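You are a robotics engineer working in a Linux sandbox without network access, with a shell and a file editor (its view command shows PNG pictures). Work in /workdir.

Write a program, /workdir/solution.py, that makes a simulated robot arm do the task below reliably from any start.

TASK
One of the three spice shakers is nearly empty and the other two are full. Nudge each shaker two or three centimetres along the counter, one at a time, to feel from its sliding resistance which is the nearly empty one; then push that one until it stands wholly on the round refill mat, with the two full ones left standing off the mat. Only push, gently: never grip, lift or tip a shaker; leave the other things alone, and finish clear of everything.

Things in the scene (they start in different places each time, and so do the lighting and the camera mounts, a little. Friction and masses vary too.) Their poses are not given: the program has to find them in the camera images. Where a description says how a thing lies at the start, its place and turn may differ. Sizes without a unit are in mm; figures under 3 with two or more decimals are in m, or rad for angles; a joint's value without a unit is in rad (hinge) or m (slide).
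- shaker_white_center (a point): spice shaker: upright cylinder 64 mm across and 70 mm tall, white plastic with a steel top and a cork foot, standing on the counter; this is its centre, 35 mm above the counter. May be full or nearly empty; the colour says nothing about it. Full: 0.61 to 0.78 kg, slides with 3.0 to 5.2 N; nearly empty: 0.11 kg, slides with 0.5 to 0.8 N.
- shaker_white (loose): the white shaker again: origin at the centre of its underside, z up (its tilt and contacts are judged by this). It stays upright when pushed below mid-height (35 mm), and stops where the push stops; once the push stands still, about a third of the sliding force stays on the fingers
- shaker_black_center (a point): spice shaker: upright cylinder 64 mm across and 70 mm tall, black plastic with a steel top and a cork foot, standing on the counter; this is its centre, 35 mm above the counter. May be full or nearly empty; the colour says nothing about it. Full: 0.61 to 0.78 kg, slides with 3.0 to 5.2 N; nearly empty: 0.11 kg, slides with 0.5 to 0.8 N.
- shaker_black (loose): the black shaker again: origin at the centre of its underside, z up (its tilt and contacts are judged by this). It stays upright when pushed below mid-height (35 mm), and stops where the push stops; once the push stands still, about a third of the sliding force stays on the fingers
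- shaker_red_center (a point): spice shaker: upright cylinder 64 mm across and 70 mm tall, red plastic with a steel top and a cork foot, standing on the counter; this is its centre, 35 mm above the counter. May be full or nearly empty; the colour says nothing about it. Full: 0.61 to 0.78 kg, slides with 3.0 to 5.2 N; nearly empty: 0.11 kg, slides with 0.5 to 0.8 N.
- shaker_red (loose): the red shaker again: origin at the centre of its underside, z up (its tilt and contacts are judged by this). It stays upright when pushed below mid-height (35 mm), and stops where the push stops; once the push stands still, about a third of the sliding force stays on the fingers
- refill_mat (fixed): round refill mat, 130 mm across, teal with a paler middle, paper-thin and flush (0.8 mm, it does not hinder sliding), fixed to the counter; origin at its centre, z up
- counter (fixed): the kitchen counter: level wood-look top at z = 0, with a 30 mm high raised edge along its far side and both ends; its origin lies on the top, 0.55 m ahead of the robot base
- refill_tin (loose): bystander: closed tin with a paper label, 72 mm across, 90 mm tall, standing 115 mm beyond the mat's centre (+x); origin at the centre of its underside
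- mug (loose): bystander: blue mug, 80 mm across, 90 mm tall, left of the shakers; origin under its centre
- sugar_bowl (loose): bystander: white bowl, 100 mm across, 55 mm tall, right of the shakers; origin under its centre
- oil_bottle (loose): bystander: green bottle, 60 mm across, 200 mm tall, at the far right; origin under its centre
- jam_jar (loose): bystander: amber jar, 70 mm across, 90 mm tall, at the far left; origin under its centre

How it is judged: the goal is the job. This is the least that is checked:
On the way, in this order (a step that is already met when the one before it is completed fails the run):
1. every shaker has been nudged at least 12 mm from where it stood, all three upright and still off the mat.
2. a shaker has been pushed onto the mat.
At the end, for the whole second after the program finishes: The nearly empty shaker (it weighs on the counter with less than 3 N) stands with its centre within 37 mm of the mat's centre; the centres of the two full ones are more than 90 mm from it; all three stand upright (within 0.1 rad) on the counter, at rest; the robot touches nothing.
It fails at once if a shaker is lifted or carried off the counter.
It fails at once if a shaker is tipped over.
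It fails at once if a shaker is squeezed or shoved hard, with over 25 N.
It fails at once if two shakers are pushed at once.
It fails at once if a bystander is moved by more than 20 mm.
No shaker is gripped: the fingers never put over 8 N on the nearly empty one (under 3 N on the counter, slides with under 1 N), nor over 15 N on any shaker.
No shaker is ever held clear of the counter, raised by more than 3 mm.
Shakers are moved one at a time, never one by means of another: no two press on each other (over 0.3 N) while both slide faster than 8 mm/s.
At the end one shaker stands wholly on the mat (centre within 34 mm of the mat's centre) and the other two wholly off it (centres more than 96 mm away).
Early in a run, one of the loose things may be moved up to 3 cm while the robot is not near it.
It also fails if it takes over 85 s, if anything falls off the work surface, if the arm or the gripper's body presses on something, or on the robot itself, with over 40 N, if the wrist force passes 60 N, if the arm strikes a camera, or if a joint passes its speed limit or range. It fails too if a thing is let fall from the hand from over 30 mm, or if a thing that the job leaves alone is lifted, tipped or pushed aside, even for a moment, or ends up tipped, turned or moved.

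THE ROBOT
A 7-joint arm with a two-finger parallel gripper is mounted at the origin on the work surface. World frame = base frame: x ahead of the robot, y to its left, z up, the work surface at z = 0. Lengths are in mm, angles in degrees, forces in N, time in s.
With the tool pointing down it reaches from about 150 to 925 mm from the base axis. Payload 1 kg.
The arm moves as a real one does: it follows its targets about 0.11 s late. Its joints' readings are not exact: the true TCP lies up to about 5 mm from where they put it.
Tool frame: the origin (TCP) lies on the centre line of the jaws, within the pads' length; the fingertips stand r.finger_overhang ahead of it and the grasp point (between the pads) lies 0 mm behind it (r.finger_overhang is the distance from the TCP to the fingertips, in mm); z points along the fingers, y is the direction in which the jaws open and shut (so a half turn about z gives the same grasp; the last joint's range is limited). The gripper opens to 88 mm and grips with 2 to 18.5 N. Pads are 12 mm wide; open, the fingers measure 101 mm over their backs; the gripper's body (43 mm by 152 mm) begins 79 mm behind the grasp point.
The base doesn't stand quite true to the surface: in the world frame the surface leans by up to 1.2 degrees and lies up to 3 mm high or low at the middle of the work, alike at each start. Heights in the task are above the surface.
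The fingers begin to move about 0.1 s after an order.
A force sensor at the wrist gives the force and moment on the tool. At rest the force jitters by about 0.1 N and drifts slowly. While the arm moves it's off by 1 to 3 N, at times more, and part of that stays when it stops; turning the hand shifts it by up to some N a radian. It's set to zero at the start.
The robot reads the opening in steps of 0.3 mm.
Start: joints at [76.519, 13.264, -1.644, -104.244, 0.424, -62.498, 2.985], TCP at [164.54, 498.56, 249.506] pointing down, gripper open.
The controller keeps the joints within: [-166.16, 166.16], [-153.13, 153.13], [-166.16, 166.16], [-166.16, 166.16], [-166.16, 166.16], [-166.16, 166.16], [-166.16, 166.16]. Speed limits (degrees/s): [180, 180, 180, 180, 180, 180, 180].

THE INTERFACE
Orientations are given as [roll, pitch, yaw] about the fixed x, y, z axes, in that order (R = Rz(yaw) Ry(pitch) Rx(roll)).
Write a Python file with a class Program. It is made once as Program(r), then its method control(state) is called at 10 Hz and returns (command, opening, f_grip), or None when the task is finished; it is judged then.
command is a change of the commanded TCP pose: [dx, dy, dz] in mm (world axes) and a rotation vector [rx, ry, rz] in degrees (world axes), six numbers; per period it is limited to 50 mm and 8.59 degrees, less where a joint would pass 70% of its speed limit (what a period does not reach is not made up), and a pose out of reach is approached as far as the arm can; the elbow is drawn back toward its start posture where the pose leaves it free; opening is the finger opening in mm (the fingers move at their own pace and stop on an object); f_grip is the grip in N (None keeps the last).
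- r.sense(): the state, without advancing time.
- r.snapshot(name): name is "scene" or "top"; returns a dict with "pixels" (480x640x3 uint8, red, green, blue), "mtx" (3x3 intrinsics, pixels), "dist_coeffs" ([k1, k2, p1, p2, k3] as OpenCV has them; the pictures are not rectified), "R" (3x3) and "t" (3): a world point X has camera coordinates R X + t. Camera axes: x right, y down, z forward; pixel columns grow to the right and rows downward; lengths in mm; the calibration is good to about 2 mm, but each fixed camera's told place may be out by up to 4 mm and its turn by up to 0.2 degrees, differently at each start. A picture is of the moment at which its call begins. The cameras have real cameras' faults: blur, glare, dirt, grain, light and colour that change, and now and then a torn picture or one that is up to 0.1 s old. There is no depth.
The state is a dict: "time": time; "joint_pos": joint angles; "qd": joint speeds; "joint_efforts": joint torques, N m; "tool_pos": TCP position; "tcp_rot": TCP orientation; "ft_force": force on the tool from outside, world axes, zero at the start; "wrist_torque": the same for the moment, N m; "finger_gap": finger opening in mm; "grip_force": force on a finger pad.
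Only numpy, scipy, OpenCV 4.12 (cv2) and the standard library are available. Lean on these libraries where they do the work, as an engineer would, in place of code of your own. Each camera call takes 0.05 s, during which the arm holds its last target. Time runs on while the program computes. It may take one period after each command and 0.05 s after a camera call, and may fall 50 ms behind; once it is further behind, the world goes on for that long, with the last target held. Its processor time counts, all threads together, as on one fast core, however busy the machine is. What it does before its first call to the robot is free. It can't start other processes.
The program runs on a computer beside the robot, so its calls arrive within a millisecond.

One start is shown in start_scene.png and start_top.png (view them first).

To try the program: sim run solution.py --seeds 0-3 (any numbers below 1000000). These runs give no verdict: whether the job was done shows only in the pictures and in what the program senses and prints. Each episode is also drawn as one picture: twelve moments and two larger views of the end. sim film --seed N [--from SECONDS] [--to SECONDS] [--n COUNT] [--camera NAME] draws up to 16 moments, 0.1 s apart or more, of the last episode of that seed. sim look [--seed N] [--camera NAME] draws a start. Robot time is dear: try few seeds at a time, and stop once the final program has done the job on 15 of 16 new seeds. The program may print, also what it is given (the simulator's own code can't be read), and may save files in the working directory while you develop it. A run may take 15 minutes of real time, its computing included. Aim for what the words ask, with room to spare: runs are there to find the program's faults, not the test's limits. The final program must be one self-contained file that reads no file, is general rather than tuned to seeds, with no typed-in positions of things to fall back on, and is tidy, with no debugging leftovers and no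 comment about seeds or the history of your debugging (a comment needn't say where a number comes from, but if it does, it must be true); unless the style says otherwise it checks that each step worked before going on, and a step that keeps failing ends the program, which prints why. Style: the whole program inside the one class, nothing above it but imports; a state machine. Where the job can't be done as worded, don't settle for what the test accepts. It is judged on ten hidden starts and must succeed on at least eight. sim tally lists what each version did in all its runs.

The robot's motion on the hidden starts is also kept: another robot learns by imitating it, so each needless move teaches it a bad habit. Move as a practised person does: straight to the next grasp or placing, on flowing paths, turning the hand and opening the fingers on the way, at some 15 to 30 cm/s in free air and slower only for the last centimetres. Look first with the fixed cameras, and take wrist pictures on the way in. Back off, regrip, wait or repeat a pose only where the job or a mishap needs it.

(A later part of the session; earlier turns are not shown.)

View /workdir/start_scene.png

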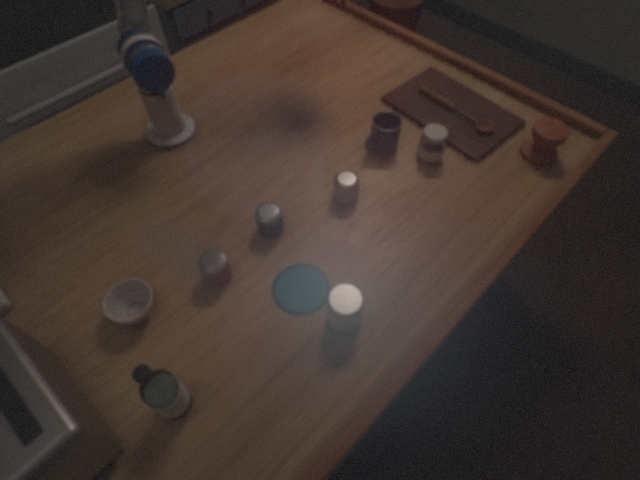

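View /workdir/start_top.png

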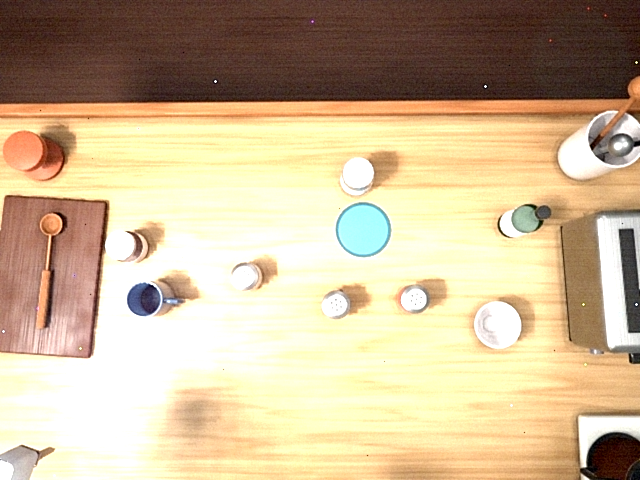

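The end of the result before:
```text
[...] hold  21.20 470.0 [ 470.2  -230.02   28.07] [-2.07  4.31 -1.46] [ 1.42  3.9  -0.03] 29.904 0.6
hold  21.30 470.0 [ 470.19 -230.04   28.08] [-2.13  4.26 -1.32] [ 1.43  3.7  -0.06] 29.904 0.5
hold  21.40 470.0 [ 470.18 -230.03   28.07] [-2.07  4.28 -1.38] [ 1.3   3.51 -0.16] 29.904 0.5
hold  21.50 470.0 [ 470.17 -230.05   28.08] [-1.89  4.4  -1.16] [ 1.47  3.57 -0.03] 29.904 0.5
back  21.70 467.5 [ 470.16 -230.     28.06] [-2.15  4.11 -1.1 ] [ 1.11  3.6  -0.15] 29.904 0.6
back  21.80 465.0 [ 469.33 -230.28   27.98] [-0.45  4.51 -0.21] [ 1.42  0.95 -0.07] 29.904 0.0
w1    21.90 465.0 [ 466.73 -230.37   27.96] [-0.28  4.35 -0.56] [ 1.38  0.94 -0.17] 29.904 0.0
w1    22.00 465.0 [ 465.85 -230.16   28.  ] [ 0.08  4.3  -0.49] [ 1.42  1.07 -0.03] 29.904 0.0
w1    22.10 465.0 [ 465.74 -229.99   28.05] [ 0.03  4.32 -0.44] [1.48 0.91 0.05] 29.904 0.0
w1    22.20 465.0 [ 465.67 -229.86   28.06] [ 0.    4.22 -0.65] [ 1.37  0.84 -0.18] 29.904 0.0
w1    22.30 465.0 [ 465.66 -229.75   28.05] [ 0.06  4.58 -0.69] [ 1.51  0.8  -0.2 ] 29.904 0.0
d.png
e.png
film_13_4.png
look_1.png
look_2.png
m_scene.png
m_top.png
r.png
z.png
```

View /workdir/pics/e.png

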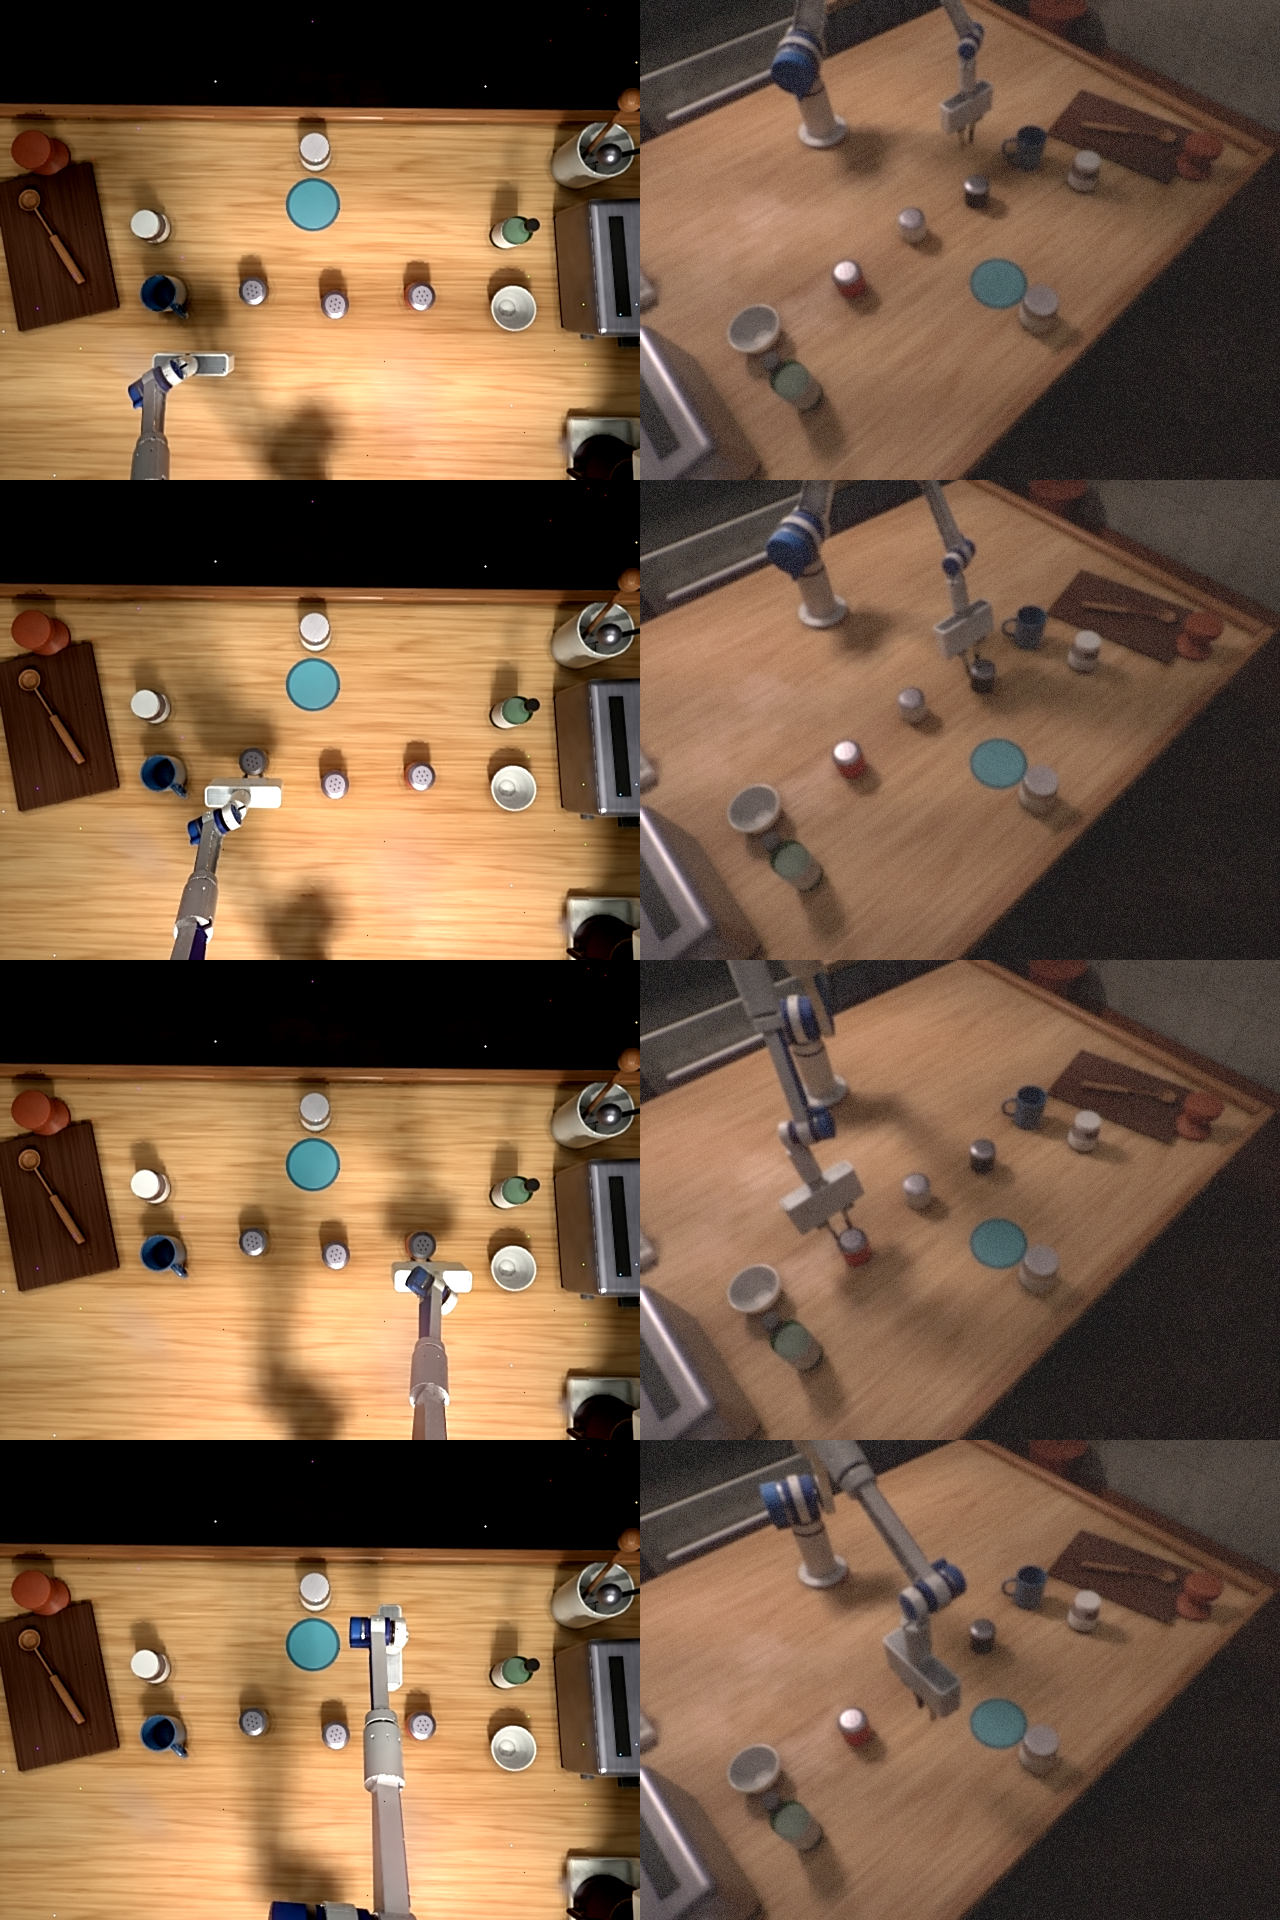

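```bash
cd /workdir; cat > solution.py <<'E'
import itertools

import cv2
import numpy as np
from scipy.interpolate import BPoly
from scipy.spatial.transform import Rotation


class Program:
    """Nudge three shakers, feel which is nearly empty and push that one onto the mat.

    The half-open fingers lean into the push, so that only their tips touch, low
    down, and keep the round shaker centred ahead of them.

    States: survey -> (travel -> push -> check) for each nudge and for the delivery
    -> leave -> done. If check cannot see the shaker, uncover moves the hand away.

    Places on the counter are complex numbers x + iy in mm. A hand pose is
    [x, y, z, heading, lean] in mm and rad; the heading is the direction of the push.
    """

    PERIOD = 0.1

    # Things, as rings (height, radius) from the bottom up.
    PROFILES = {
        "mat": [(0, 65)],
        "shaker": [(0, 32), (58, 32), (70, 23)],
        "can": [(0, 37), (90, 37)],  # tin, mug and jar
        "bowl": [(55, 50)],
        "bottle": [(0, 30), (130, 30), (200, 13)],
    }
    # Bystanders: profile, and radius and height to keep clear of.
    BYSTANDERS = {
        "tin": ("can", 36, 90),
        "mug": ("can", 40, 90),
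        "jar": ("can", 35, 90),
        "bowl": ("bowl", 50, 55),
        "bottle": ("bottle", 35, 200),
    }
    HANDLE_RADIUS, HANDLE_HEIGHT = 74, 78  # the mug's handle may point any way
    SHAKER_RADIUS, SHAKER_HEIGHT = 32, 70
    TIN_FROM_MAT = 115

    # Pictures are resampled onto this map of the counter.
    CAMERAS = ("top", "scene")
    MAP_CORNER, MAP_CELL, MAP_SIZE = 200 - 640j, 2.5, (288, 520)
    MIN_MATCH = 0.2  # mean edge agreement along an outline, 0 to 1

    # Hand.
    OPENING = 34.0
    LEAN = np.radians(15)
    PUSH_HEIGHT = 26.0
    CRADLE = 32.0  # TCP to the centre of a shaker that touches both fingertips
    LEVER = 0.17  # wrist sensor to fingertips, m
    MAX_HEADING = np.radians(135)

    # Motion, in mm, rad and s.
    AIR_SPEED, PUSH_SPEED, TOUCH_SPEED = 280.0, 100.0, 45.0
    ACCELERATION, TURN_RATE = 700.0, np.radians(72)
    RUN_UP = 22.0  # straight, slow approach before a push
    LOOK_AHEAD = 60.0  # way left to the run-up when the last pictures are taken
    MARGIN = 24.0  # clearance wanted from other things

    # The job, in mm, N and s.
    NUDGE, MIN_NUDGE = 25.0, 19.0
    OFF_MAT_AIM, OFF_MAT = 114.0, 101.0
    ON_MAT_AIM, ON_MAT = 14.0, 28.0
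    FULL_DRAG, BLOCKED_DRAG, COLLISION_FORCE = 1.1, 10.0, 25.0
    MAX_TRIES, TIME_LIMIT = 4, 78.0

    def __init__(self, r):
        cv2.setNumThreads(1)
        self.r = r
        self.state = "survey"
        self.sensed = None
        self.failure = None
        self.tries = {}

        self.lookup = {}  # camera -> pixel of each map cell
        self.shift = dict.fromkeys(self.CAMERAS, 0j)  # camera's place of a thing minus the arm's
        self.outlines = {kind: self.make_outline(rings) for kind, rings in self.PROFILES.items()}
        self.mat = None
        self.shakers = []  # names, from left to right
        self.place = {}
        self.match = {}  # how well each thing's outline fitted when it was in full view
        self.first_place = {}
        self.drag = {}  # sliding resistance of each shaker that has been nudged

        self.hull = self.make_hull(r.finger_overhang)
        self.pose = None  # commanded
        self.route = None
        self.clock = 0.0
        self.target = None  # the shaker being worked on
        self.delivering = False
        self.cradled = False
        self.looked = False
        self.nudge_from = None
        self.free_load, self.push_load = [], []

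    def control(self, state):
        self.sensed = state
        if self.pose is None:
            self.pose = np.array([*state["tool_pos"], np.radians(state["tcp_rot"][2]), 0.0])
        before = self.pose
        if self.state not in ("survey", "leave"):
            if np.linalg.norm(state["ft_force"]) > self.COLLISION_FORCE:
                self.give_up("the hand ran into something")
            elif state["time"] > self.TIME_LIMIT:
                self.give_up("out of time")
        getattr(self, "state_" + self.state)()
        if self.state == "done":
            print("Stopped: " + self.failure if self.failure else "Done: the nearly empty shaker is on the mat.")
            return None
        turn = self.orientation(self.pose) * self.orientation(before).inv()
        return np.r_[self.pose[:3] - before[:3], turn.as_rotvec(degrees=True)], self.OPENING, None

    # ------------------------------------------------------------------ states

    def state_survey(self):
        """Find everything while the arm is still out of the way."""
        missing = self.find_all(self.take_views(frames=3))
        if missing is None:
            self.next_job()
        elif not self.may_try("survey"):
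            self.failure, self.state = "could not find the " + missing, "done"

    def state_travel(self):
        """Swing to the run-up, checking on the way in that nothing has been moved."""
        if not self.looked and self.clock >= self.route["look"]:
            self.looked = True
            before = dict(self.place)
            self.observe()
            if self.has_scene_changed(before):
                if self.may_try("approach"):
                    self.next_job()
                else:
                    self.give_up("things keep moving")
                return
        self.advance()
        if self.clock >= self.route["run_up"]:
            self.state = "push"

    def state_push(self):
        """Push, recording the load first in free air and then with the shaker sliding."""
        load = self.load()
        if len(self.free_load) < 3 and not self.cradled:
            self.free_load.append(load)
        elif abs(self.cradle_place() - self.route["goal"]) < 12:
            self.push_load.append(load)
        if not self.delivering or not self.cradled:
            if load - np.median(self.free_load) > self.BLOCKED_DRAG:
                self.give_up("the shaker is blocked")
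                return
        if self.advance():
            self.place[self.target] = self.route["goal"]
            self.state = "check"

    def state_check(self):
        """See where the push has left the shaker, and go on accordingly."""
        if self.target not in self.observe():
            if self.may_try("see " + self.target):
                self.back_away("uncover")
            else:
                self.give_up("lost sight of the " + self.target)
            return
        slip = self.cradle_place() - self.place[self.target]
        self.cradled = abs(slip) < 12 and self.pose[2] < self.PUSH_HEIGHT + 1
        if self.cradled:
            self.align_with_arm(0.7 * slip)
        if self.delivering:
            self.check_delivery()
        else:
            self.check_nudge()

    def state_uncover(self):
        if self.advance():
            self.state = "check"

    def state_leave(self):
        """Draw the hand clear and make sure of the result."""
        if not self.advance():
            return
        if self.failure is None:
            self.observe()
            if any(self.from_mat(name) < self.OFF_MAT - 4 for name in self.shakers if name != self.target):
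                self.failure = "a full shaker touches the mat"
            elif self.from_mat(self.target) > self.ON_MAT:
                self.failure = "the nearly empty shaker is not wholly on the mat"
        self.state = "done"

    # --------------------------------------------------------------- decisions

    def next_job(self):
        """Start the next nudge or, once all three have been felt, the delivery."""
        waiting = [name for name in self.shakers if name not in self.drag]
        if waiting:
            self.delivering = False
            self.select(waiting[0])
            self.nudge_from = self.place[self.target]
            self.begin_push(self.plan_nudge(waiting), reapproach=True)
            return
        lightest, second = sorted(self.drag, key=self.drag.get)[:2]
        if self.drag[second] > max(2 * self.drag[lightest], self.FULL_DRAG):
            self.delivering = True
            self.select(lightest)
            self.begin_push(*self.plan_delivery())
        elif self.may_try("compare"):
            del self.drag[lightest], self.drag[second]
            self.next_job()
        else:
            self.give_up("no shaker feels clearly lighter than the others")

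    def check_nudge(self):
        name = self.target
        moved = abs(self.place[name] - self.nudge_from)
        if moved >= self.MIN_NUDGE and self.from_mat(name) >= self.OFF_MAT:
            self.drag[name] = np.median(self.push_load) - np.median(self.free_load)
            print(f"{name}: nudged {moved:.0f} mm against {self.drag[name]:.1f} N")
            self.next_job()
        elif not self.may_try("nudge " + name):
            self.give_up("could not nudge the " + name + " and leave it off the mat")
        elif self.cradled and moved < self.MIN_NUDGE:
            onward = np.linspace(0, self.NUDGE - moved, 12) * np.exp(1j * self.pose[3])
            self.begin_push(self.cradle_place() + onward, reapproach=False)
        else:
            self.next_job()

    def check_delivery(self):
        miss = self.from_mat(self.target)
        print(f"{self.target}: pushed to {miss:.0f} mm from the mat's centre")
        if miss <= self.ON_MAT_AIM:
            self.back_away("leave")
        elif self.may_try("deliver"):
            self.next_job()
        else:
            self.give_up("could not centre the shaker on the mat")

    def select(self, name):
        self.cradled = self.cradled and name == self.target
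        self.target = name

    def has_scene_changed(self, before):
        return any(abs(self.place[name] - was) > (5 if name == self.target else 10) for name, was in before.items())

    def from_mat(self, name):
        return abs(self.place[name] - self.mat)

    def may_try(self, step):
        """Count a failure of this step; True while it is worth another try."""
        self.tries[step] = self.tries.get(step, 0) + 1
        return self.tries[step] < self.MAX_TRIES

    def give_up(self, reason):
        self.failure = reason
        self.back_away("leave")

    # ------------------------------------------------------------------- touch

    def load(self):
        """Force against the push, from the wrist moment: it is steadier than the force reading."""
        mx, my, _ = self.sensed["wrist_torque"]
        return (my * np.cos(self.pose[3]) - mx * np.sin(self.pose[3])) / self.LEVER

    def cradle_place(self):
        """Centre of a shaker that touches both fingertips now."""
        return complex(*self.sensed["tool_pos"][:2]) + self.CRADLE * np.exp(1j * self.pose[3])

    # ------------------------------------------------------------------ vision

    @staticmethod
    def make_outline(rings, count=32):
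        """Edge points of a round thing: height, radius and normal (1 points away from the camera)."""
        normals = np.exp(2j * np.pi * (np.arange(count) + 0.5) / count)
        points = [(*rings[min(1, len(rings) - 1)], n) for n in normals]
        if len(rings) > 1:
            (foot, radius), (shoulder, _) = rings[:2]
            points += [(foot, radius, n) for n in normals if n.real < 0]
            points += [(z, radius, n) for z in np.linspace(foot, shoulder, 7)[1:-1] for n in (1j, -1j)]
        for ring in rings[2:]:
            points += [(*ring, n) for n in normals[::2]]
        height, radius, normal = zip(*points)
        return np.float32(height), np.float32(radius), np.complex64(normal)

    def take_views(self, frames=1):
        shots = [[self.r.snapshot(camera) for camera in self.CAMERAS] for _ in range(frames)]
        return [self.make_view(camera, own) for camera, own in zip(self.CAMERAS, zip(*shots))]

    def make_view(self, camera, shots):
        """Map a camera's pictures onto the counter and find their edges, whatever the exposure."""
        shot = shots[0]
        if camera not in self.lookup:
            # Projecting a coarse grid is enough: the lookup is smooth.
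            x, y = np.meshgrid(*(np.arange(1.5, size, 4) * self.MAP_CELL for size in self.MAP_SIZE))
            ground = np.dstack([x + self.MAP_CORNER.real, y + self.MAP_CORNER.imag, 0 * x])
            pixels, _ = cv2.projectPoints(ground.reshape(-1, 3), cv2.Rodrigues(shot["R"])[0], shot["t"],
                                          shot["mtx"], shot["dist_coeffs"])
            self.lookup[camera] = cv2.resize(np.float32(pixels).reshape(*x.shape, 2), self.MAP_SIZE)
        maps = [cv2.remap(np.float32(s["pixels"]), self.lookup[camera], None, cv2.INTER_LINEAR,
                          borderMode=cv2.BORDER_REPLICATE) for s in shots]
        image = cv2.GaussianBlur(np.median(maps, axis=0) if len(maps) > 1 else maps[0], (0, 0), 1.2)
        level = np.log(image + 0.25 * np.median(image[::4, ::4]) + 1)
        # Brightness, red against blue, and green against both.
        colour = cv2.transform(level, np.float32([[1 / 3, 1 / 3, 1 / 3], [1, 0, -1], [-0.5, 1, -0.5]]))
        gx, gy = cv2.Sobel(colour, -1, 1, 0, scale=1 / 8), cv2.Sobel(colour, -1, 0, 1, scale=1 / 8)
        energy = gx * gx + gy * gy
        weight = 1 / (np.median(energy[::4, ::4], axis=(0, 1)) + np.float32([4e-5, 1e-5, 1e-5]))
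        # Edge direction as a doubled angle; its length nears 1 where the edge stands out of the noise.
        edges = np.dstack([(gx * gx - gy * gy) @ weight, (2 * gx * gy) @ weight]) / (energy @ weight + 40)[..., None]
        eye = -shot["R"].T @ shot["t"]
        return {"camera": camera, "edges": cv2.GaussianBlur(edges, (0, 0), 0.7), "redness": colour[..., 1],
                "foot": complex(*eye[:2]), "height": float(eye[2])}

    def map_cells(self, view, offsets, heights):
        """Map cells that show points at these offsets from the camera's foot and these heights."""
        ground = offsets * (view["height"] / (view["height"] - heights)) + (view["foot"] - self.MAP_CORNER)
        cells = np.complex64(ground / self.MAP_CELL)
        return cells.view(np.float32).reshape(*cells.shape, 2)

    def fit(self, views, kind, places):
        """How well the edges agree with a thing's outline at each of the places."""
        height, radius, normal = self.outlines[kind]
        total = 0
        for view in views:
            offset = np.complex64(places + self.shift[view["camera"]] - view["foot"])[:, None]
            outward = np.exp(1j * np.angle(offset)) * normal
            cells = self.map_cells(view, offset + outward * radius, height)
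            edges = cv2.remap(view["edges"], cells, None, cv2.INTER_LINEAR).view(np.complex64)[..., 0]
            total = total + (edges * np.conj(outward) ** 2).real.mean(axis=1)
        return total / len(views)

    @staticmethod
    def grid(centre, half_x, half_y, step):
        x, y = np.meshgrid(np.arange(-half_x, half_x + 1e-3, step), np.arange(-half_y, half_y + 1e-3, step))
        return (centre + x + 1j * y).ravel()

    def locate(self, views, kind, near, reach):
        """Best place for a thing within reach of a guess, and how well it fits."""
        for half, step in ((reach, 3.0), (3.0, 0.75)):
            places = self.grid(near, half, half, step)
            scores = self.fit(views, kind, places)
            near = places[scores.argmax()]
        return near, scores.max()

    def find_all(self, views):
        """Search the counter for every thing. Returns the name of one that is missing, or None."""
        size = np.array(self.MAP_SIZE) * self.MAP_CELL
        area = self.grid(self.MAP_CORNER + complex(*size) / 2, size[0] / 2 - 100, size[1] / 2 - 120, 7.0)
        self.shift = dict.fromkeys(self.CAMERAS, 0j)
        self.place = {}

        # The mat is flat and plain to both cameras, so it also brings them into agreement.
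        guess = area[self.fit(views, "mat", area).argmax()]
        seen = [self.locate([view], "mat", guess, 15) for view in views]
        clear = {camera: place for camera, (place, score) in zip(self.CAMERAS, seen) if score > 2 * self.MIN_MATCH}
        if not clear:
            return "mat"
        self.mat = np.mean(list(clear.values()))
        self.shift.update({camera: place - self.mat for camera, place in clear.items()})
        self.place["tin"], self.match["tin"] = self.locate(views, "can", self.mat + self.TIN_FROM_MAT, 12)

        def claim(kind, names, allowed, scores=None):
            """Give the best fitting free places to these names; False if one fits badly."""
            places = area[allowed]
            scores = self.fit(views, kind, places) if scores is None else scores[allowed]
            for name in names:
                free = np.all([abs(places - taken) > 62 for taken in self.place.values()], axis=0)
                if not free.any():
                    return False
                guess = places[free][scores[free].argmax()]
                self.place[name], self.match[name] = self.locate(views, kind, guess, 6)
            return all(self.match[name] > self.MIN_MATCH for name in names)

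        left, right = area.imag > self.mat.imag + 130, area.imag < self.mat.imag - 130
        if not claim("bowl", ["bowl"], right):
            return "bowl"
        # A shaker fits a can's outline fairly well, but its own better.
        as_shaker, as_can = self.fit(views, "shaker", area), self.fit(views, "can", area)
        columns = np.count_nonzero(area.imag == area[0].imag)
        best_shaker = cv2.dilate(as_shaker.reshape(-1, columns), np.ones((5, 5))).ravel()
        if not claim("can", ["mug", "jar"], left & (as_can > best_shaker), as_can):
            return "mug and the jar"
        if self.redness(views, self.place["mug"]) > self.redness(views, self.place["jar"]):
            for table in (self.place, self.match):
                table["mug"], table["jar"] = table["jar"], table["mug"]
        row = (area.imag > self.place["bowl"].imag) & (area.imag < self.place["mug"].imag)
        self.shakers = ["left shaker", "middle shaker", "right shaker"]
        if not claim("shaker", self.shakers, row & (abs(area - self.mat) > 75), as_shaker):
            return "three shakers"
        found = sorted(((self.place[n], self.match[n]) for n in self.shakers), key=lambda item: -item[0].imag)
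        for name, (place, score) in zip(self.shakers, found):
            self.place[name], self.match[name], self.first_place[name] = place, score, place
        if not claim("bottle", ["bottle"], right & (area.imag < self.place["right shaker"].imag)):
            return "bottle"
        return None

    def redness(self, views, place):
        """Red against blue over a can-sized thing."""
        total = 0.0
        for view in views:
            offsets = self.grid(place + self.shift[view["camera"]] - view["foot"], 20, 20, 5.0)
            cells = self.map_cells(view, offsets[None], 70.0)
            total += cv2.remap(view["redness"], cells, None, cv2.INTER_LINEAR).mean()
        return total

    def observe(self):
        """Update the places of the things in view and return their names.

        A thing counts as moved only if two pictures in a row say so.
        """
        seen, doubtful = set(), {}
        names = list(self.place)
        for _ in range(3):
            views = self.take_views()
            earlier, doubtful = doubtful, {}
            for name in names:
                kind = self.BYSTANDERS[name][0] if name in self.BYSTANDERS else "shaker"
                needed = max(self.MIN_MATCH, 0.45 * self.match[name])
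                near, near_score = self.locate(views, kind, self.place[name], 6)
                far, far_score = self.locate(views, kind, self.place[name], 39)
                if far_score > max(needed, near_score + 0.1):
                    if abs(far - earlier.get(name, np.inf)) < 5:
                        self.place[name] = far
                        seen.add(name)
                    else:
                        doubtful[name] = far
                elif near_score > needed:
                    self.place[name] = near
                    seen.add(name)
            names = list(doubtful)
            if not names:
                break
        return seen

    def align_with_arm(self, correction):
        """Shift all that the cameras report toward where the fingers have found it."""
        self.mat += correction
        self.nudge_from += correction
        for table in (self.place, self.first_place):
            for name in table:
                table[name] += correction
        for camera in self.shift:
            self.shift[camera] -= correction

    # ---------------------------------------------------------------- planning

    def make_hull(self, overhang):
        """Spheres that bound the hand: ahead of the TCP, to its side, up the tool, and radius."""
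        finger = self.OPENING / 2 + 3
        hull = [(0, side, up, 7) for side in (-finger, finger) for up in (5 - overhang, 20, 50)]
        hull += [(ahead, side, 79, 0) for ahead in (-22, 22) for side in np.linspace(-76, 76, 5)]
        hull += [(ahead, side, 150, 0) for ahead in (-22, 22) for side in (-76, 0, 76)]
        return np.float32(hull).T

    def obstacles(self, without=()):
        """Upright cylinders to keep clear of: centres, radii and heights."""
        rows = [(self.place[name], radius, height) for name, (_, radius, height) in self.BYSTANDERS.items()]
        rows.append((self.place["mug"], self.HANDLE_RADIUS, self.HANDLE_HEIGHT))
        rows += [(self.place[n], self.SHAKER_RADIUS, self.SHAKER_HEIGHT) for n in self.shakers if n not in without]
        centres, radii, heights = zip(*rows)
        return np.complex64(centres), np.float32(radii), np.float32(heights)

    def hand_clearance(self, poses, obstacles):
        """Distance from the hand to the nearest obstacle, for each pose."""
        centres, radii, heights = obstacles
        ahead, side, up, size = self.hull
        x, y, z, heading, lean = np.moveaxis(np.float32(poses), -1, 0)[..., None]
        places = x + 1j * y + np.exp(1j * heading) * (ahead * np.cos(lean) - up * np.sin(lean) + 1j * side)
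        levels = z + ahead * np.sin(lean) + up * np.cos(lean)
        gaps = np.maximum(abs(places[..., None] - centres) - radii, levels[..., None] - heights)
        return (gaps - size[:, None]).min(axis=(-1, -2))

    def push_poses(self, track, run_up):
        """Hand poses that drive a shaker along a track, after a straight run-up of the given length."""
        heading = np.unwrap(np.angle(np.gradient(track, edge_order=2)))
        if run_up:
            lead = np.linspace(-run_up, 0, 6, endpoint=False)
            track = np.r_[track[0] + lead * np.exp(1j * heading[0]), track]
            heading = np.r_[np.full(len(lead), heading[0]), heading]
        tcp = track - self.CRADLE * np.exp(1j * heading)
        return np.column_stack(np.broadcast_arrays(tcp.real, tcp.imag, self.PUSH_HEIGHT, heading, self.LEAN))

    @staticmethod
    def shortfall(clearance, wanted):
        """Cost, in mm of detour, of having less room than wanted."""
        return np.maximum(wanted - clearance, 0) ** 2

    def push_cost(self, track, run_up, obstacles):
        """Cost of the tight spots that the hand and the shaker pass on a push."""
        centres, radii, _ = obstacles
        poses = self.push_poses(track, run_up + 10 if run_up else 0)
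        if abs(poses[:, 3]).max() > self.MAX_HEADING + 1e-3:
            return np.inf
        room = (abs(track[:, None] - centres) - radii).min(axis=1) - self.SHAKER_RADIUS
        wanted = np.minimum(self.MARGIN, room[0] + 0.3 * abs(track - track[0]))
        hand_room = self.hand_clearance(poses[::2], obstacles).min()
        return self.shortfall(room, wanted).max() + self.shortfall(hand_room, self.MARGIN)

    def plan_nudge(self, waiting):
        """Track for the next nudge.

        The directions of all the nudges still to come are chosen together, so that every shaker
        stays off the mat and any that may be the empty one keeps a free lane to it.
        """
        headings = np.linspace(-self.MAX_HEADING, self.MAX_HEADING, 28)
        steps = self.NUDGE * np.exp(1j * headings)
        along = np.linspace(0, 1, 15)
        light = [name for name, drag in self.drag.items() if drag < self.FULL_DRAG]
        suspects = light or waiting
        ends, total = {name: np.array(self.place[name]) for name in self.shakers}, 0
        for axis, name in enumerate(waiting):
            start, obstacles = self.place[name], self.obstacles(without=[name])
            end = start + steps
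            cost = np.array([self.push_cost(start + step * along[::2], self.RUN_UP, obstacles) for step in steps])
            cost += 3 * self.shortfall(abs(end - self.mat), self.OFF_MAT_AIM)
            cost += 3 * self.shortfall(abs(end - self.first_place[name]), self.NUDGE - 3)
            # If the last one must be the empty one, its nudge can lead straight on to the mat.
            best_heading = np.angle(self.mat - start) if suspects == waiting == [name] else 0.0
            cost += 40 * abs(headings - best_heading)
            shape = [-1 if k == axis else 1 for k in range(len(waiting))]
            ends[name], total = end.reshape(shape), total + cost.reshape(shape)
        for name, other in itertools.permutations(self.shakers, 2):
            room = abs(ends[name] - ends[other]) - 2 * self.SHAKER_RADIUS
            total = total + self.shortfall(room, self.MARGIN)
            if name in suspects:
                lane = ends[name][..., None] * (1 - along) + self.mat * along
                room = abs(lane - ends[other][..., None]).min(axis=-1) - 2 * self.SHAKER_RADIUS
                total = total + 0.15 * self.shortfall(room, self.MARGIN)
        choice = np.unravel_index(total.argmin(), total.shape)[0]
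        return self.place[self.target] + steps[choice] * along

    def plan_delivery(self):
        """Track onto the mat, curved if need be, and whether the hand must first go round for it."""
        start = self.place[self.target]
        distance, bearing = abs(self.mat - start), np.angle(self.mat - start)
        obstacles = self.obstacles(without=[self.target])
        openings = [(start, bearing + veer, True) for veer in np.radians(np.arange(-75, 76, 15))]
        if self.cradled and abs(self.pose[3] - bearing) < min(distance / 120, 1.2):
            openings.append((self.cradle_place(), self.pose[3], False))
        options = []
        for (first, heading, reapproach), veer in itertools.product(openings, np.radians([-60, -30, -15, 0, 15, 30, 60])):
            handles = [first, first + 0.35 * distance * np.exp(1j * heading),
                       self.mat - 0.35 * distance * np.exp(1j * (bearing + veer)), self.mat]
            track = self.bezier(np.array(handles), 40)
            turning = abs(np.diff(np.unwrap(np.angle(np.diff(track))))).sum()
            cost = abs(np.diff(track)).sum() + 30 * turning + 150 * reapproach
            cost += self.push_cost(track, self.RUN_UP * reapproach, obstacles)
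            options.append((cost, track, reapproach))
        return min(options, key=lambda option: option[0])[1:]

    def plan_swing(self, goal):
        """Shortest smooth path with room to spare from the present pose to the start of a run-up."""
        start, obstacles = self.pose, self.obstacles()
        velocity = self.velocity()
        if velocity.any():
            out = velocity / np.linalg.norm(velocity)
        elif start[2] < self.SHAKER_HEIGHT:
            out = -self.direction(start[3])
        else:
            out = np.zeros(3)
        options = []
        for depart, arrive, lift in itertools.product((25, 55, 95), (25, 55, 95), (0, 50, 110, 170)):
            away, behind = start[:3] + depart * out, goal[:3] - arrive * self.direction(goal[3])
            apex = self.PUSH_HEIGHT + lift
            handles = [start[:3], away, [*away[:2], max(away[2], apex)], [*behind[:2], apex], behind, goal[:3]]
            path = self.bezier(np.array(handles), 80)
            way = self.arc_length(path)
            share = np.clip((way / way[-1] - 0.04) / 0.88, 0, 1)[:, None]
            share = 0.5 * share + 0.5 * share ** 2 * (3 - 2 * share)
            poses = np.hstack([path, start[3:] + share * (goal[3:] - start[3:])])
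            wanted = np.minimum(self.MARGIN + 6, np.minimum(0.5 * way, 15 + 0.3 * (way[-1] - way)))
            tightness = self.shortfall(self.hand_clearance(poses[::3], obstacles), wanted[::3]).max()
            duration = self.schedule(poses, self.AIR_SPEED, np.linalg.norm(velocity), self.TOUCH_SPEED)[-1]
            options.append((0.5 * way[-1] + 100 * duration + 2 * tightness, poses))
        return min(options, key=lambda option: option[0])[1]

    # ------------------------------------------------------------------ motion

    @staticmethod
    def direction(heading):
        return np.array([np.cos(heading), np.sin(heading), 0.0])

    @staticmethod
    def orientation(pose):
        return Rotation.from_euler("xyz", [np.pi, -pose[4], pose[3]])

    @staticmethod
    def bezier(handles, count):
        return BPoly(handles[:, None], [0, 1])(np.linspace(0, 1, count))

    @staticmethod
    def arc_length(path):
        return np.r_[0, np.cumsum(np.linalg.norm(np.diff(path[:, :3], axis=0), axis=1))]

    def schedule(self, poses, speed_limit, first_speed, last_speed):
        """Time of arrival at each pose within the limits on speed, turning and acceleration."""
        way = self.arc_length(poses)
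        tangent = np.gradient(poses, way, axis=0)
        curvature = np.linalg.norm(np.gradient(tangent[:, :3], way, axis=0), axis=1)
        limit = np.minimum(speed_limit, self.TURN_RATE / (np.linalg.norm(tangent[:, 3:], axis=1) + 1e-9))
        squared = np.minimum(limit ** 2, self.ACCELERATION / (curvature + 1e-9))
        squared[0], squared[-1] = first_speed ** 2, last_speed ** 2
        gain = 2 * self.ACCELERATION * way
        speeding_up = gain + np.minimum.accumulate(squared - gain)
        slowing_down = np.minimum.accumulate((squared + gain)[::-1])[::-1] - gain
        speed = np.sqrt(np.maximum(np.minimum(speeding_up, slowing_down), 0))
        return np.r_[0, np.cumsum(2 * np.diff(way) / (speed[1:] + speed[:-1]))]

    def begin_push(self, track, reapproach):
        """Start one flowing move: the swing and the run-up, if wanted, and the push along the track."""
        poses = self.push_poses(track, self.RUN_UP * reapproach)
        way = self.arc_length(poses)
        gentle = (way < (self.RUN_UP + 12) * reapproach) | (way > way[-1] - 15) | (not self.delivering)
        limits = np.where(gentle, self.TOUCH_SPEED, self.PUSH_SPEED)
        self.push_load = []
        if reapproach:
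            swing = self.plan_swing(poses[0])[:-1]
            self.follow(np.vstack([swing, poses]), np.r_[np.full(len(swing), self.AIR_SPEED), limits])
            way, times = self.arc_length(self.route["poses"]), self.route["times"]
            self.route["run_up"] = times[len(swing)]
            self.route["look"] = np.interp(way[len(swing)] - self.LOOK_AHEAD, way, times)
            self.state, self.free_load, self.looked, self.cradled = "travel", [], False, False
        else:
            poses += np.linspace(1, 0, len(poses))[:, None] * (self.pose - poses[0])
            self.follow(poses, limits)
            self.state = "push"
        self.route["goal"] = track[-1]
        self.advance()

    def back_away(self, next_state):
        """Withdraw from the shaker, backward and up."""
        back, up = -self.direction(self.pose[3]), np.array([0.0, 0.0, 1.0])
        handles = self.pose[:3] + np.array([0 * up, 22 * back, 25 * back + 50 * up, 50 * back + 100 * up])
        path = self.bezier(handles, 40)
        self.follow(np.hstack([path, np.tile(self.pose[3:], (len(path), 1))]), self.AIR_SPEED)
        self.state, self.cradled = next_state, False
        self.advance()

    def follow(self, poses, speed_limit):
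        times = self.schedule(poses, speed_limit, np.linalg.norm(self.velocity()), 0.0)
        self.route, self.clock = {"poses": poses, "times": times}, 0.0

    def pose_at(self, time):
        return np.array([np.interp(time, self.route["times"], column) for column in self.route["poses"].T])

    def velocity(self):
        """Commanded velocity of the TCP."""
        if self.route is None:
            return np.zeros(3)
        return (self.pose_at(self.clock + 0.01) - self.pose_at(self.clock))[:3] / 0.01

    def advance(self):
        """Move one period along the route. True once its end was commanded a period ago."""
        arrived = self.clock >= self.route["times"][-1]
        self.clock += self.PERIOD
        self.pose = self.pose_at(self.clock)
        return arrived
E
cat > off.py <<'E'
import pickle,cv2,numpy as np,time,sys,glob
from solution import Program
class R:
    finger_overhang=11.
    def __init__(s,d): s.d=d; s.k={'top':0,'scene':0}
    def snapshot(s,n): s.k[n]+=1; return s.d[n][s.k[n]%3]
for f in sys.argv[1:] or [f'data/s{i}.pkl' for i in range(12)]:
    d=pickle.load(open(f,'rb')); p=Program(R(d))
    t=time.process_time(); v=p.take_views(3); t1=time.process_time(); m=p.find_all(v); t2=time.process_time()
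    print(f,m,'mat',np.round(p.mat),'shift',np.round(p.shift['top'],1),' '.join('%s(%d,%d)%.2f'%(n[:6],q.real,q.imag,p.match[n]) for n,q in p.place.items()))
    if m: continue
    b=dict(p.place); seen=p.observe(); t3=time.process_time()
    p.sensed=d['st']; p.pose=np.array([*d['st']['tool_pos'],np.radians(71.7),0]); p.next_job(); t4=time.process_time()
    print('    t %.2f %.2f %.2f %.2f'%(t1-t,t2-t1,t3-t2,t4-t3),len(seen),[round(abs(b[n]-p.place[n]),1).item() for n in b],'red %.2f %.2f'%(p.redness(v,b['mug']),p.redness(v,b['jar'])),np.degrees(p.route['poses'][-1,3]).round(),p.route['times'][-1].round(1))
E
python3 off.py
```

```text
data/s0.pkl None mat (644-59j) shift (3.8+0.8j) tin(758,-43)0.52 bowl(422,-369)0.77 mug(489,399)0.65 jar(654,411)0.38 left s(510,223)0.53 middle(545,-30)0.54 right (475,-139)0.58 bottle(687,-458)0.45
    t 0.14 0.19 0.06 0.05 8 [0.0, 0.0, 0.8, 0.0, 0.0, 0.8, 0.0, 0.0] red -0.58 0.17 5.0 3.1
data/s1.pkl None mat (656+65j) shift (-2.2+4.9j) tin(771,60)0.56 bowl(455,-438)0.75 mug(487,378)0.66 jar(675,436)0.49 left s(448,219)0.53 middle(449,65)0.67 right (456,-158)0.68 bottle(610,-373)0.47
    t 0.11 0.19 0.05 0.05 8 [0.0, 0.0, 0.0, 0.0, 0.0, 0.0, 0.0, 0.0] red -0.32 0.11 -5.0 2.9
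data/s2.pkl None mat (648-41j) shift (3-0.4j) tin(764,-38)0.49 bowl(460,-344)0.68 mug(513,358)0.61 jar(616,368)0.47 left s(414,255)0.57 middle(462,62)0.51 right (531,-128)0.55 bottle(621,-427)0.37
    t 0.10 0.18 0.07 0.06 8 [0.0, 0.0, 0.0, 1.7, 0.0, 0.0, 0.8, 0.0] red 0.07 0.34 -5.0 2.8
data/s3.pkl None mat (598-25j) shift (0.4+0j) tin(714,-26)0.41 bowl(502,-394)0.68 mug(633,372)0.42 jar(455,371)0.65 left s(481,121)0.52 middle(428,-42)0.63 right (489,-157)0.59 bottle(640,-405)0.38
    t 0.10 0.16 0.05 0.04 8 [0.0, 0.0, 0.8, 0.0, 0.0, 0.0, 0.0, 0.0] red 0.32 0.49 -5.0 3.3
data/s4.pkl None mat (694+23j) shift (2.6+1.9j) tin(808,18)0.50 bowl(458,-428)0.74 mug(478,355)0.68 jar(630,393)0.47 left s(485,153)0.63 middle(457,-33)0.60 right (479,-224)0.71 bottle(624,-422)0.40
    t 0.10 0.20 0.06 0.05 8 [0.8, 0.0, 0.0, 0.0, 0.0, 0.0, 0.0, 0.8] red -0.54 0.21 -5.0 3.2
data/s5.pkl None mat (643+97j) shift (0.4+1.9j) tin(757,103)0.64 bowl(421,-375)0.74 mug(457,408)0.63 jar(639,382)0.46 left s(451,281)0.58 middle(510,87)0.67 right (554,-138)0.65 bottle(657,-456)0.39
    t 0.09 0.16 0.05 0.04 8 [0.0, 0.0, 0.8, 0.8, 0.0, 0.0, 0.8, 0.0] red -0.75 0.18 -5.0 2.9
data/s6.pkl None mat (693-25j) shift (-0.8-0.4j) tin(807,-24)0.50 bowl(446,-377)0.64 mug(490,338)0.68 jar(632,390)0.42 left s(485,141)0.61 middle(445,-7)0.54 right (436,-252)0.63 bottle(589,-443)0.36
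    t 0.09 0.15 0.05 0.04 8 [0.8, 0.0, 1.1, 1.7, 0.8, 0.8, 0.0, 0.0] red -0.43 0.29 -5.0 3.2
data/s7.pkl None mat (671+75j) shift (1.5-1.9j) tin(787,81)0.42 bowl(482,-370)0.71 mug(491,338)0.61 jar(599,379)0.38 left s(489,154)0.47 middle(472,-48)0.58 right (517,-225)0.56 bottle(649,-380)0.42
    t 0.09 0.16 0.06 0.06 8 [0.0, 0.0, 0.0, 2.2, 0.0, 0.0, 0.0, 0.0] red -0.74 0.14 -5.0 3.2
data/s8.pkl None mat (623+89j) shift (-1.9+1.1j) tin(737,83)0.63 bowl(463,-376)0.79 mug(524,394)0.38 jar(636,368)0.47 left s(456,214)0.40 middle(436,-66)0.59 right (398,-237)0.60 bottle(671,-394)0.37
    t 0.09 0.17 0.06 0.04 8 [0.0, 0.0, 0.0, 0.8, 0.0, 1.1, 0.8, 0.8] red -0.25 0.91 -5.0 3.0
data/s9.pkl None mat (675-53j) shift (4.1-0.4j) tin(786,-43)0.48 bowl(501,-345)0.66 mug(492,378)0.65 jar(661,408)0.35 left s(463,208)0.46 middle(456,23)0.52 right (531,-169)0.44 bottle(653,-433)0.39
    t 0.10 0.17 0.06 0.05 8 [0.8, 0.0, 0.0, 0.0, 0.0, 0.0, 0.0, 0.0] red -0.66 0.28 -5.0 3.0
data/s10.pkl None mat (686-55j) shift (-0.8-0.8j) tin(801,-50)0.53 bowl(454,-387)0.74 mug(430,355)0.64 jar(591,393)0.41 left s(457,204)0.56 middle(449,-8)0.69 right (413,-206)0.63 bottle(629,-406)0.40
    t 0.10 0.18 0.06 0.05 8 [0.8, 0.0, 1.1, 0.8, 0.8, 0.0, 0.0, 0.0] red -0.55 0.18 15.0 3.1
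data/s11.pkl None mat (613-47j) shift (-0.4+1.9j) tin(725,-40)0.40 bowl(475,-432)0.44 mug(494,404)0.68 jar(615,414)0.37 left s(555,234)0.51 middle(514,17)0.37 right (490,-167)0.27 bottle(594,-453)0.35
    t 0.10 0.19 0.06 0.05 8 [0.0, 0.0, 0.0, 0.8, 0.8, 0.8, 0.8, 0.8] red -0.56 0.25 5.0 3.2
```

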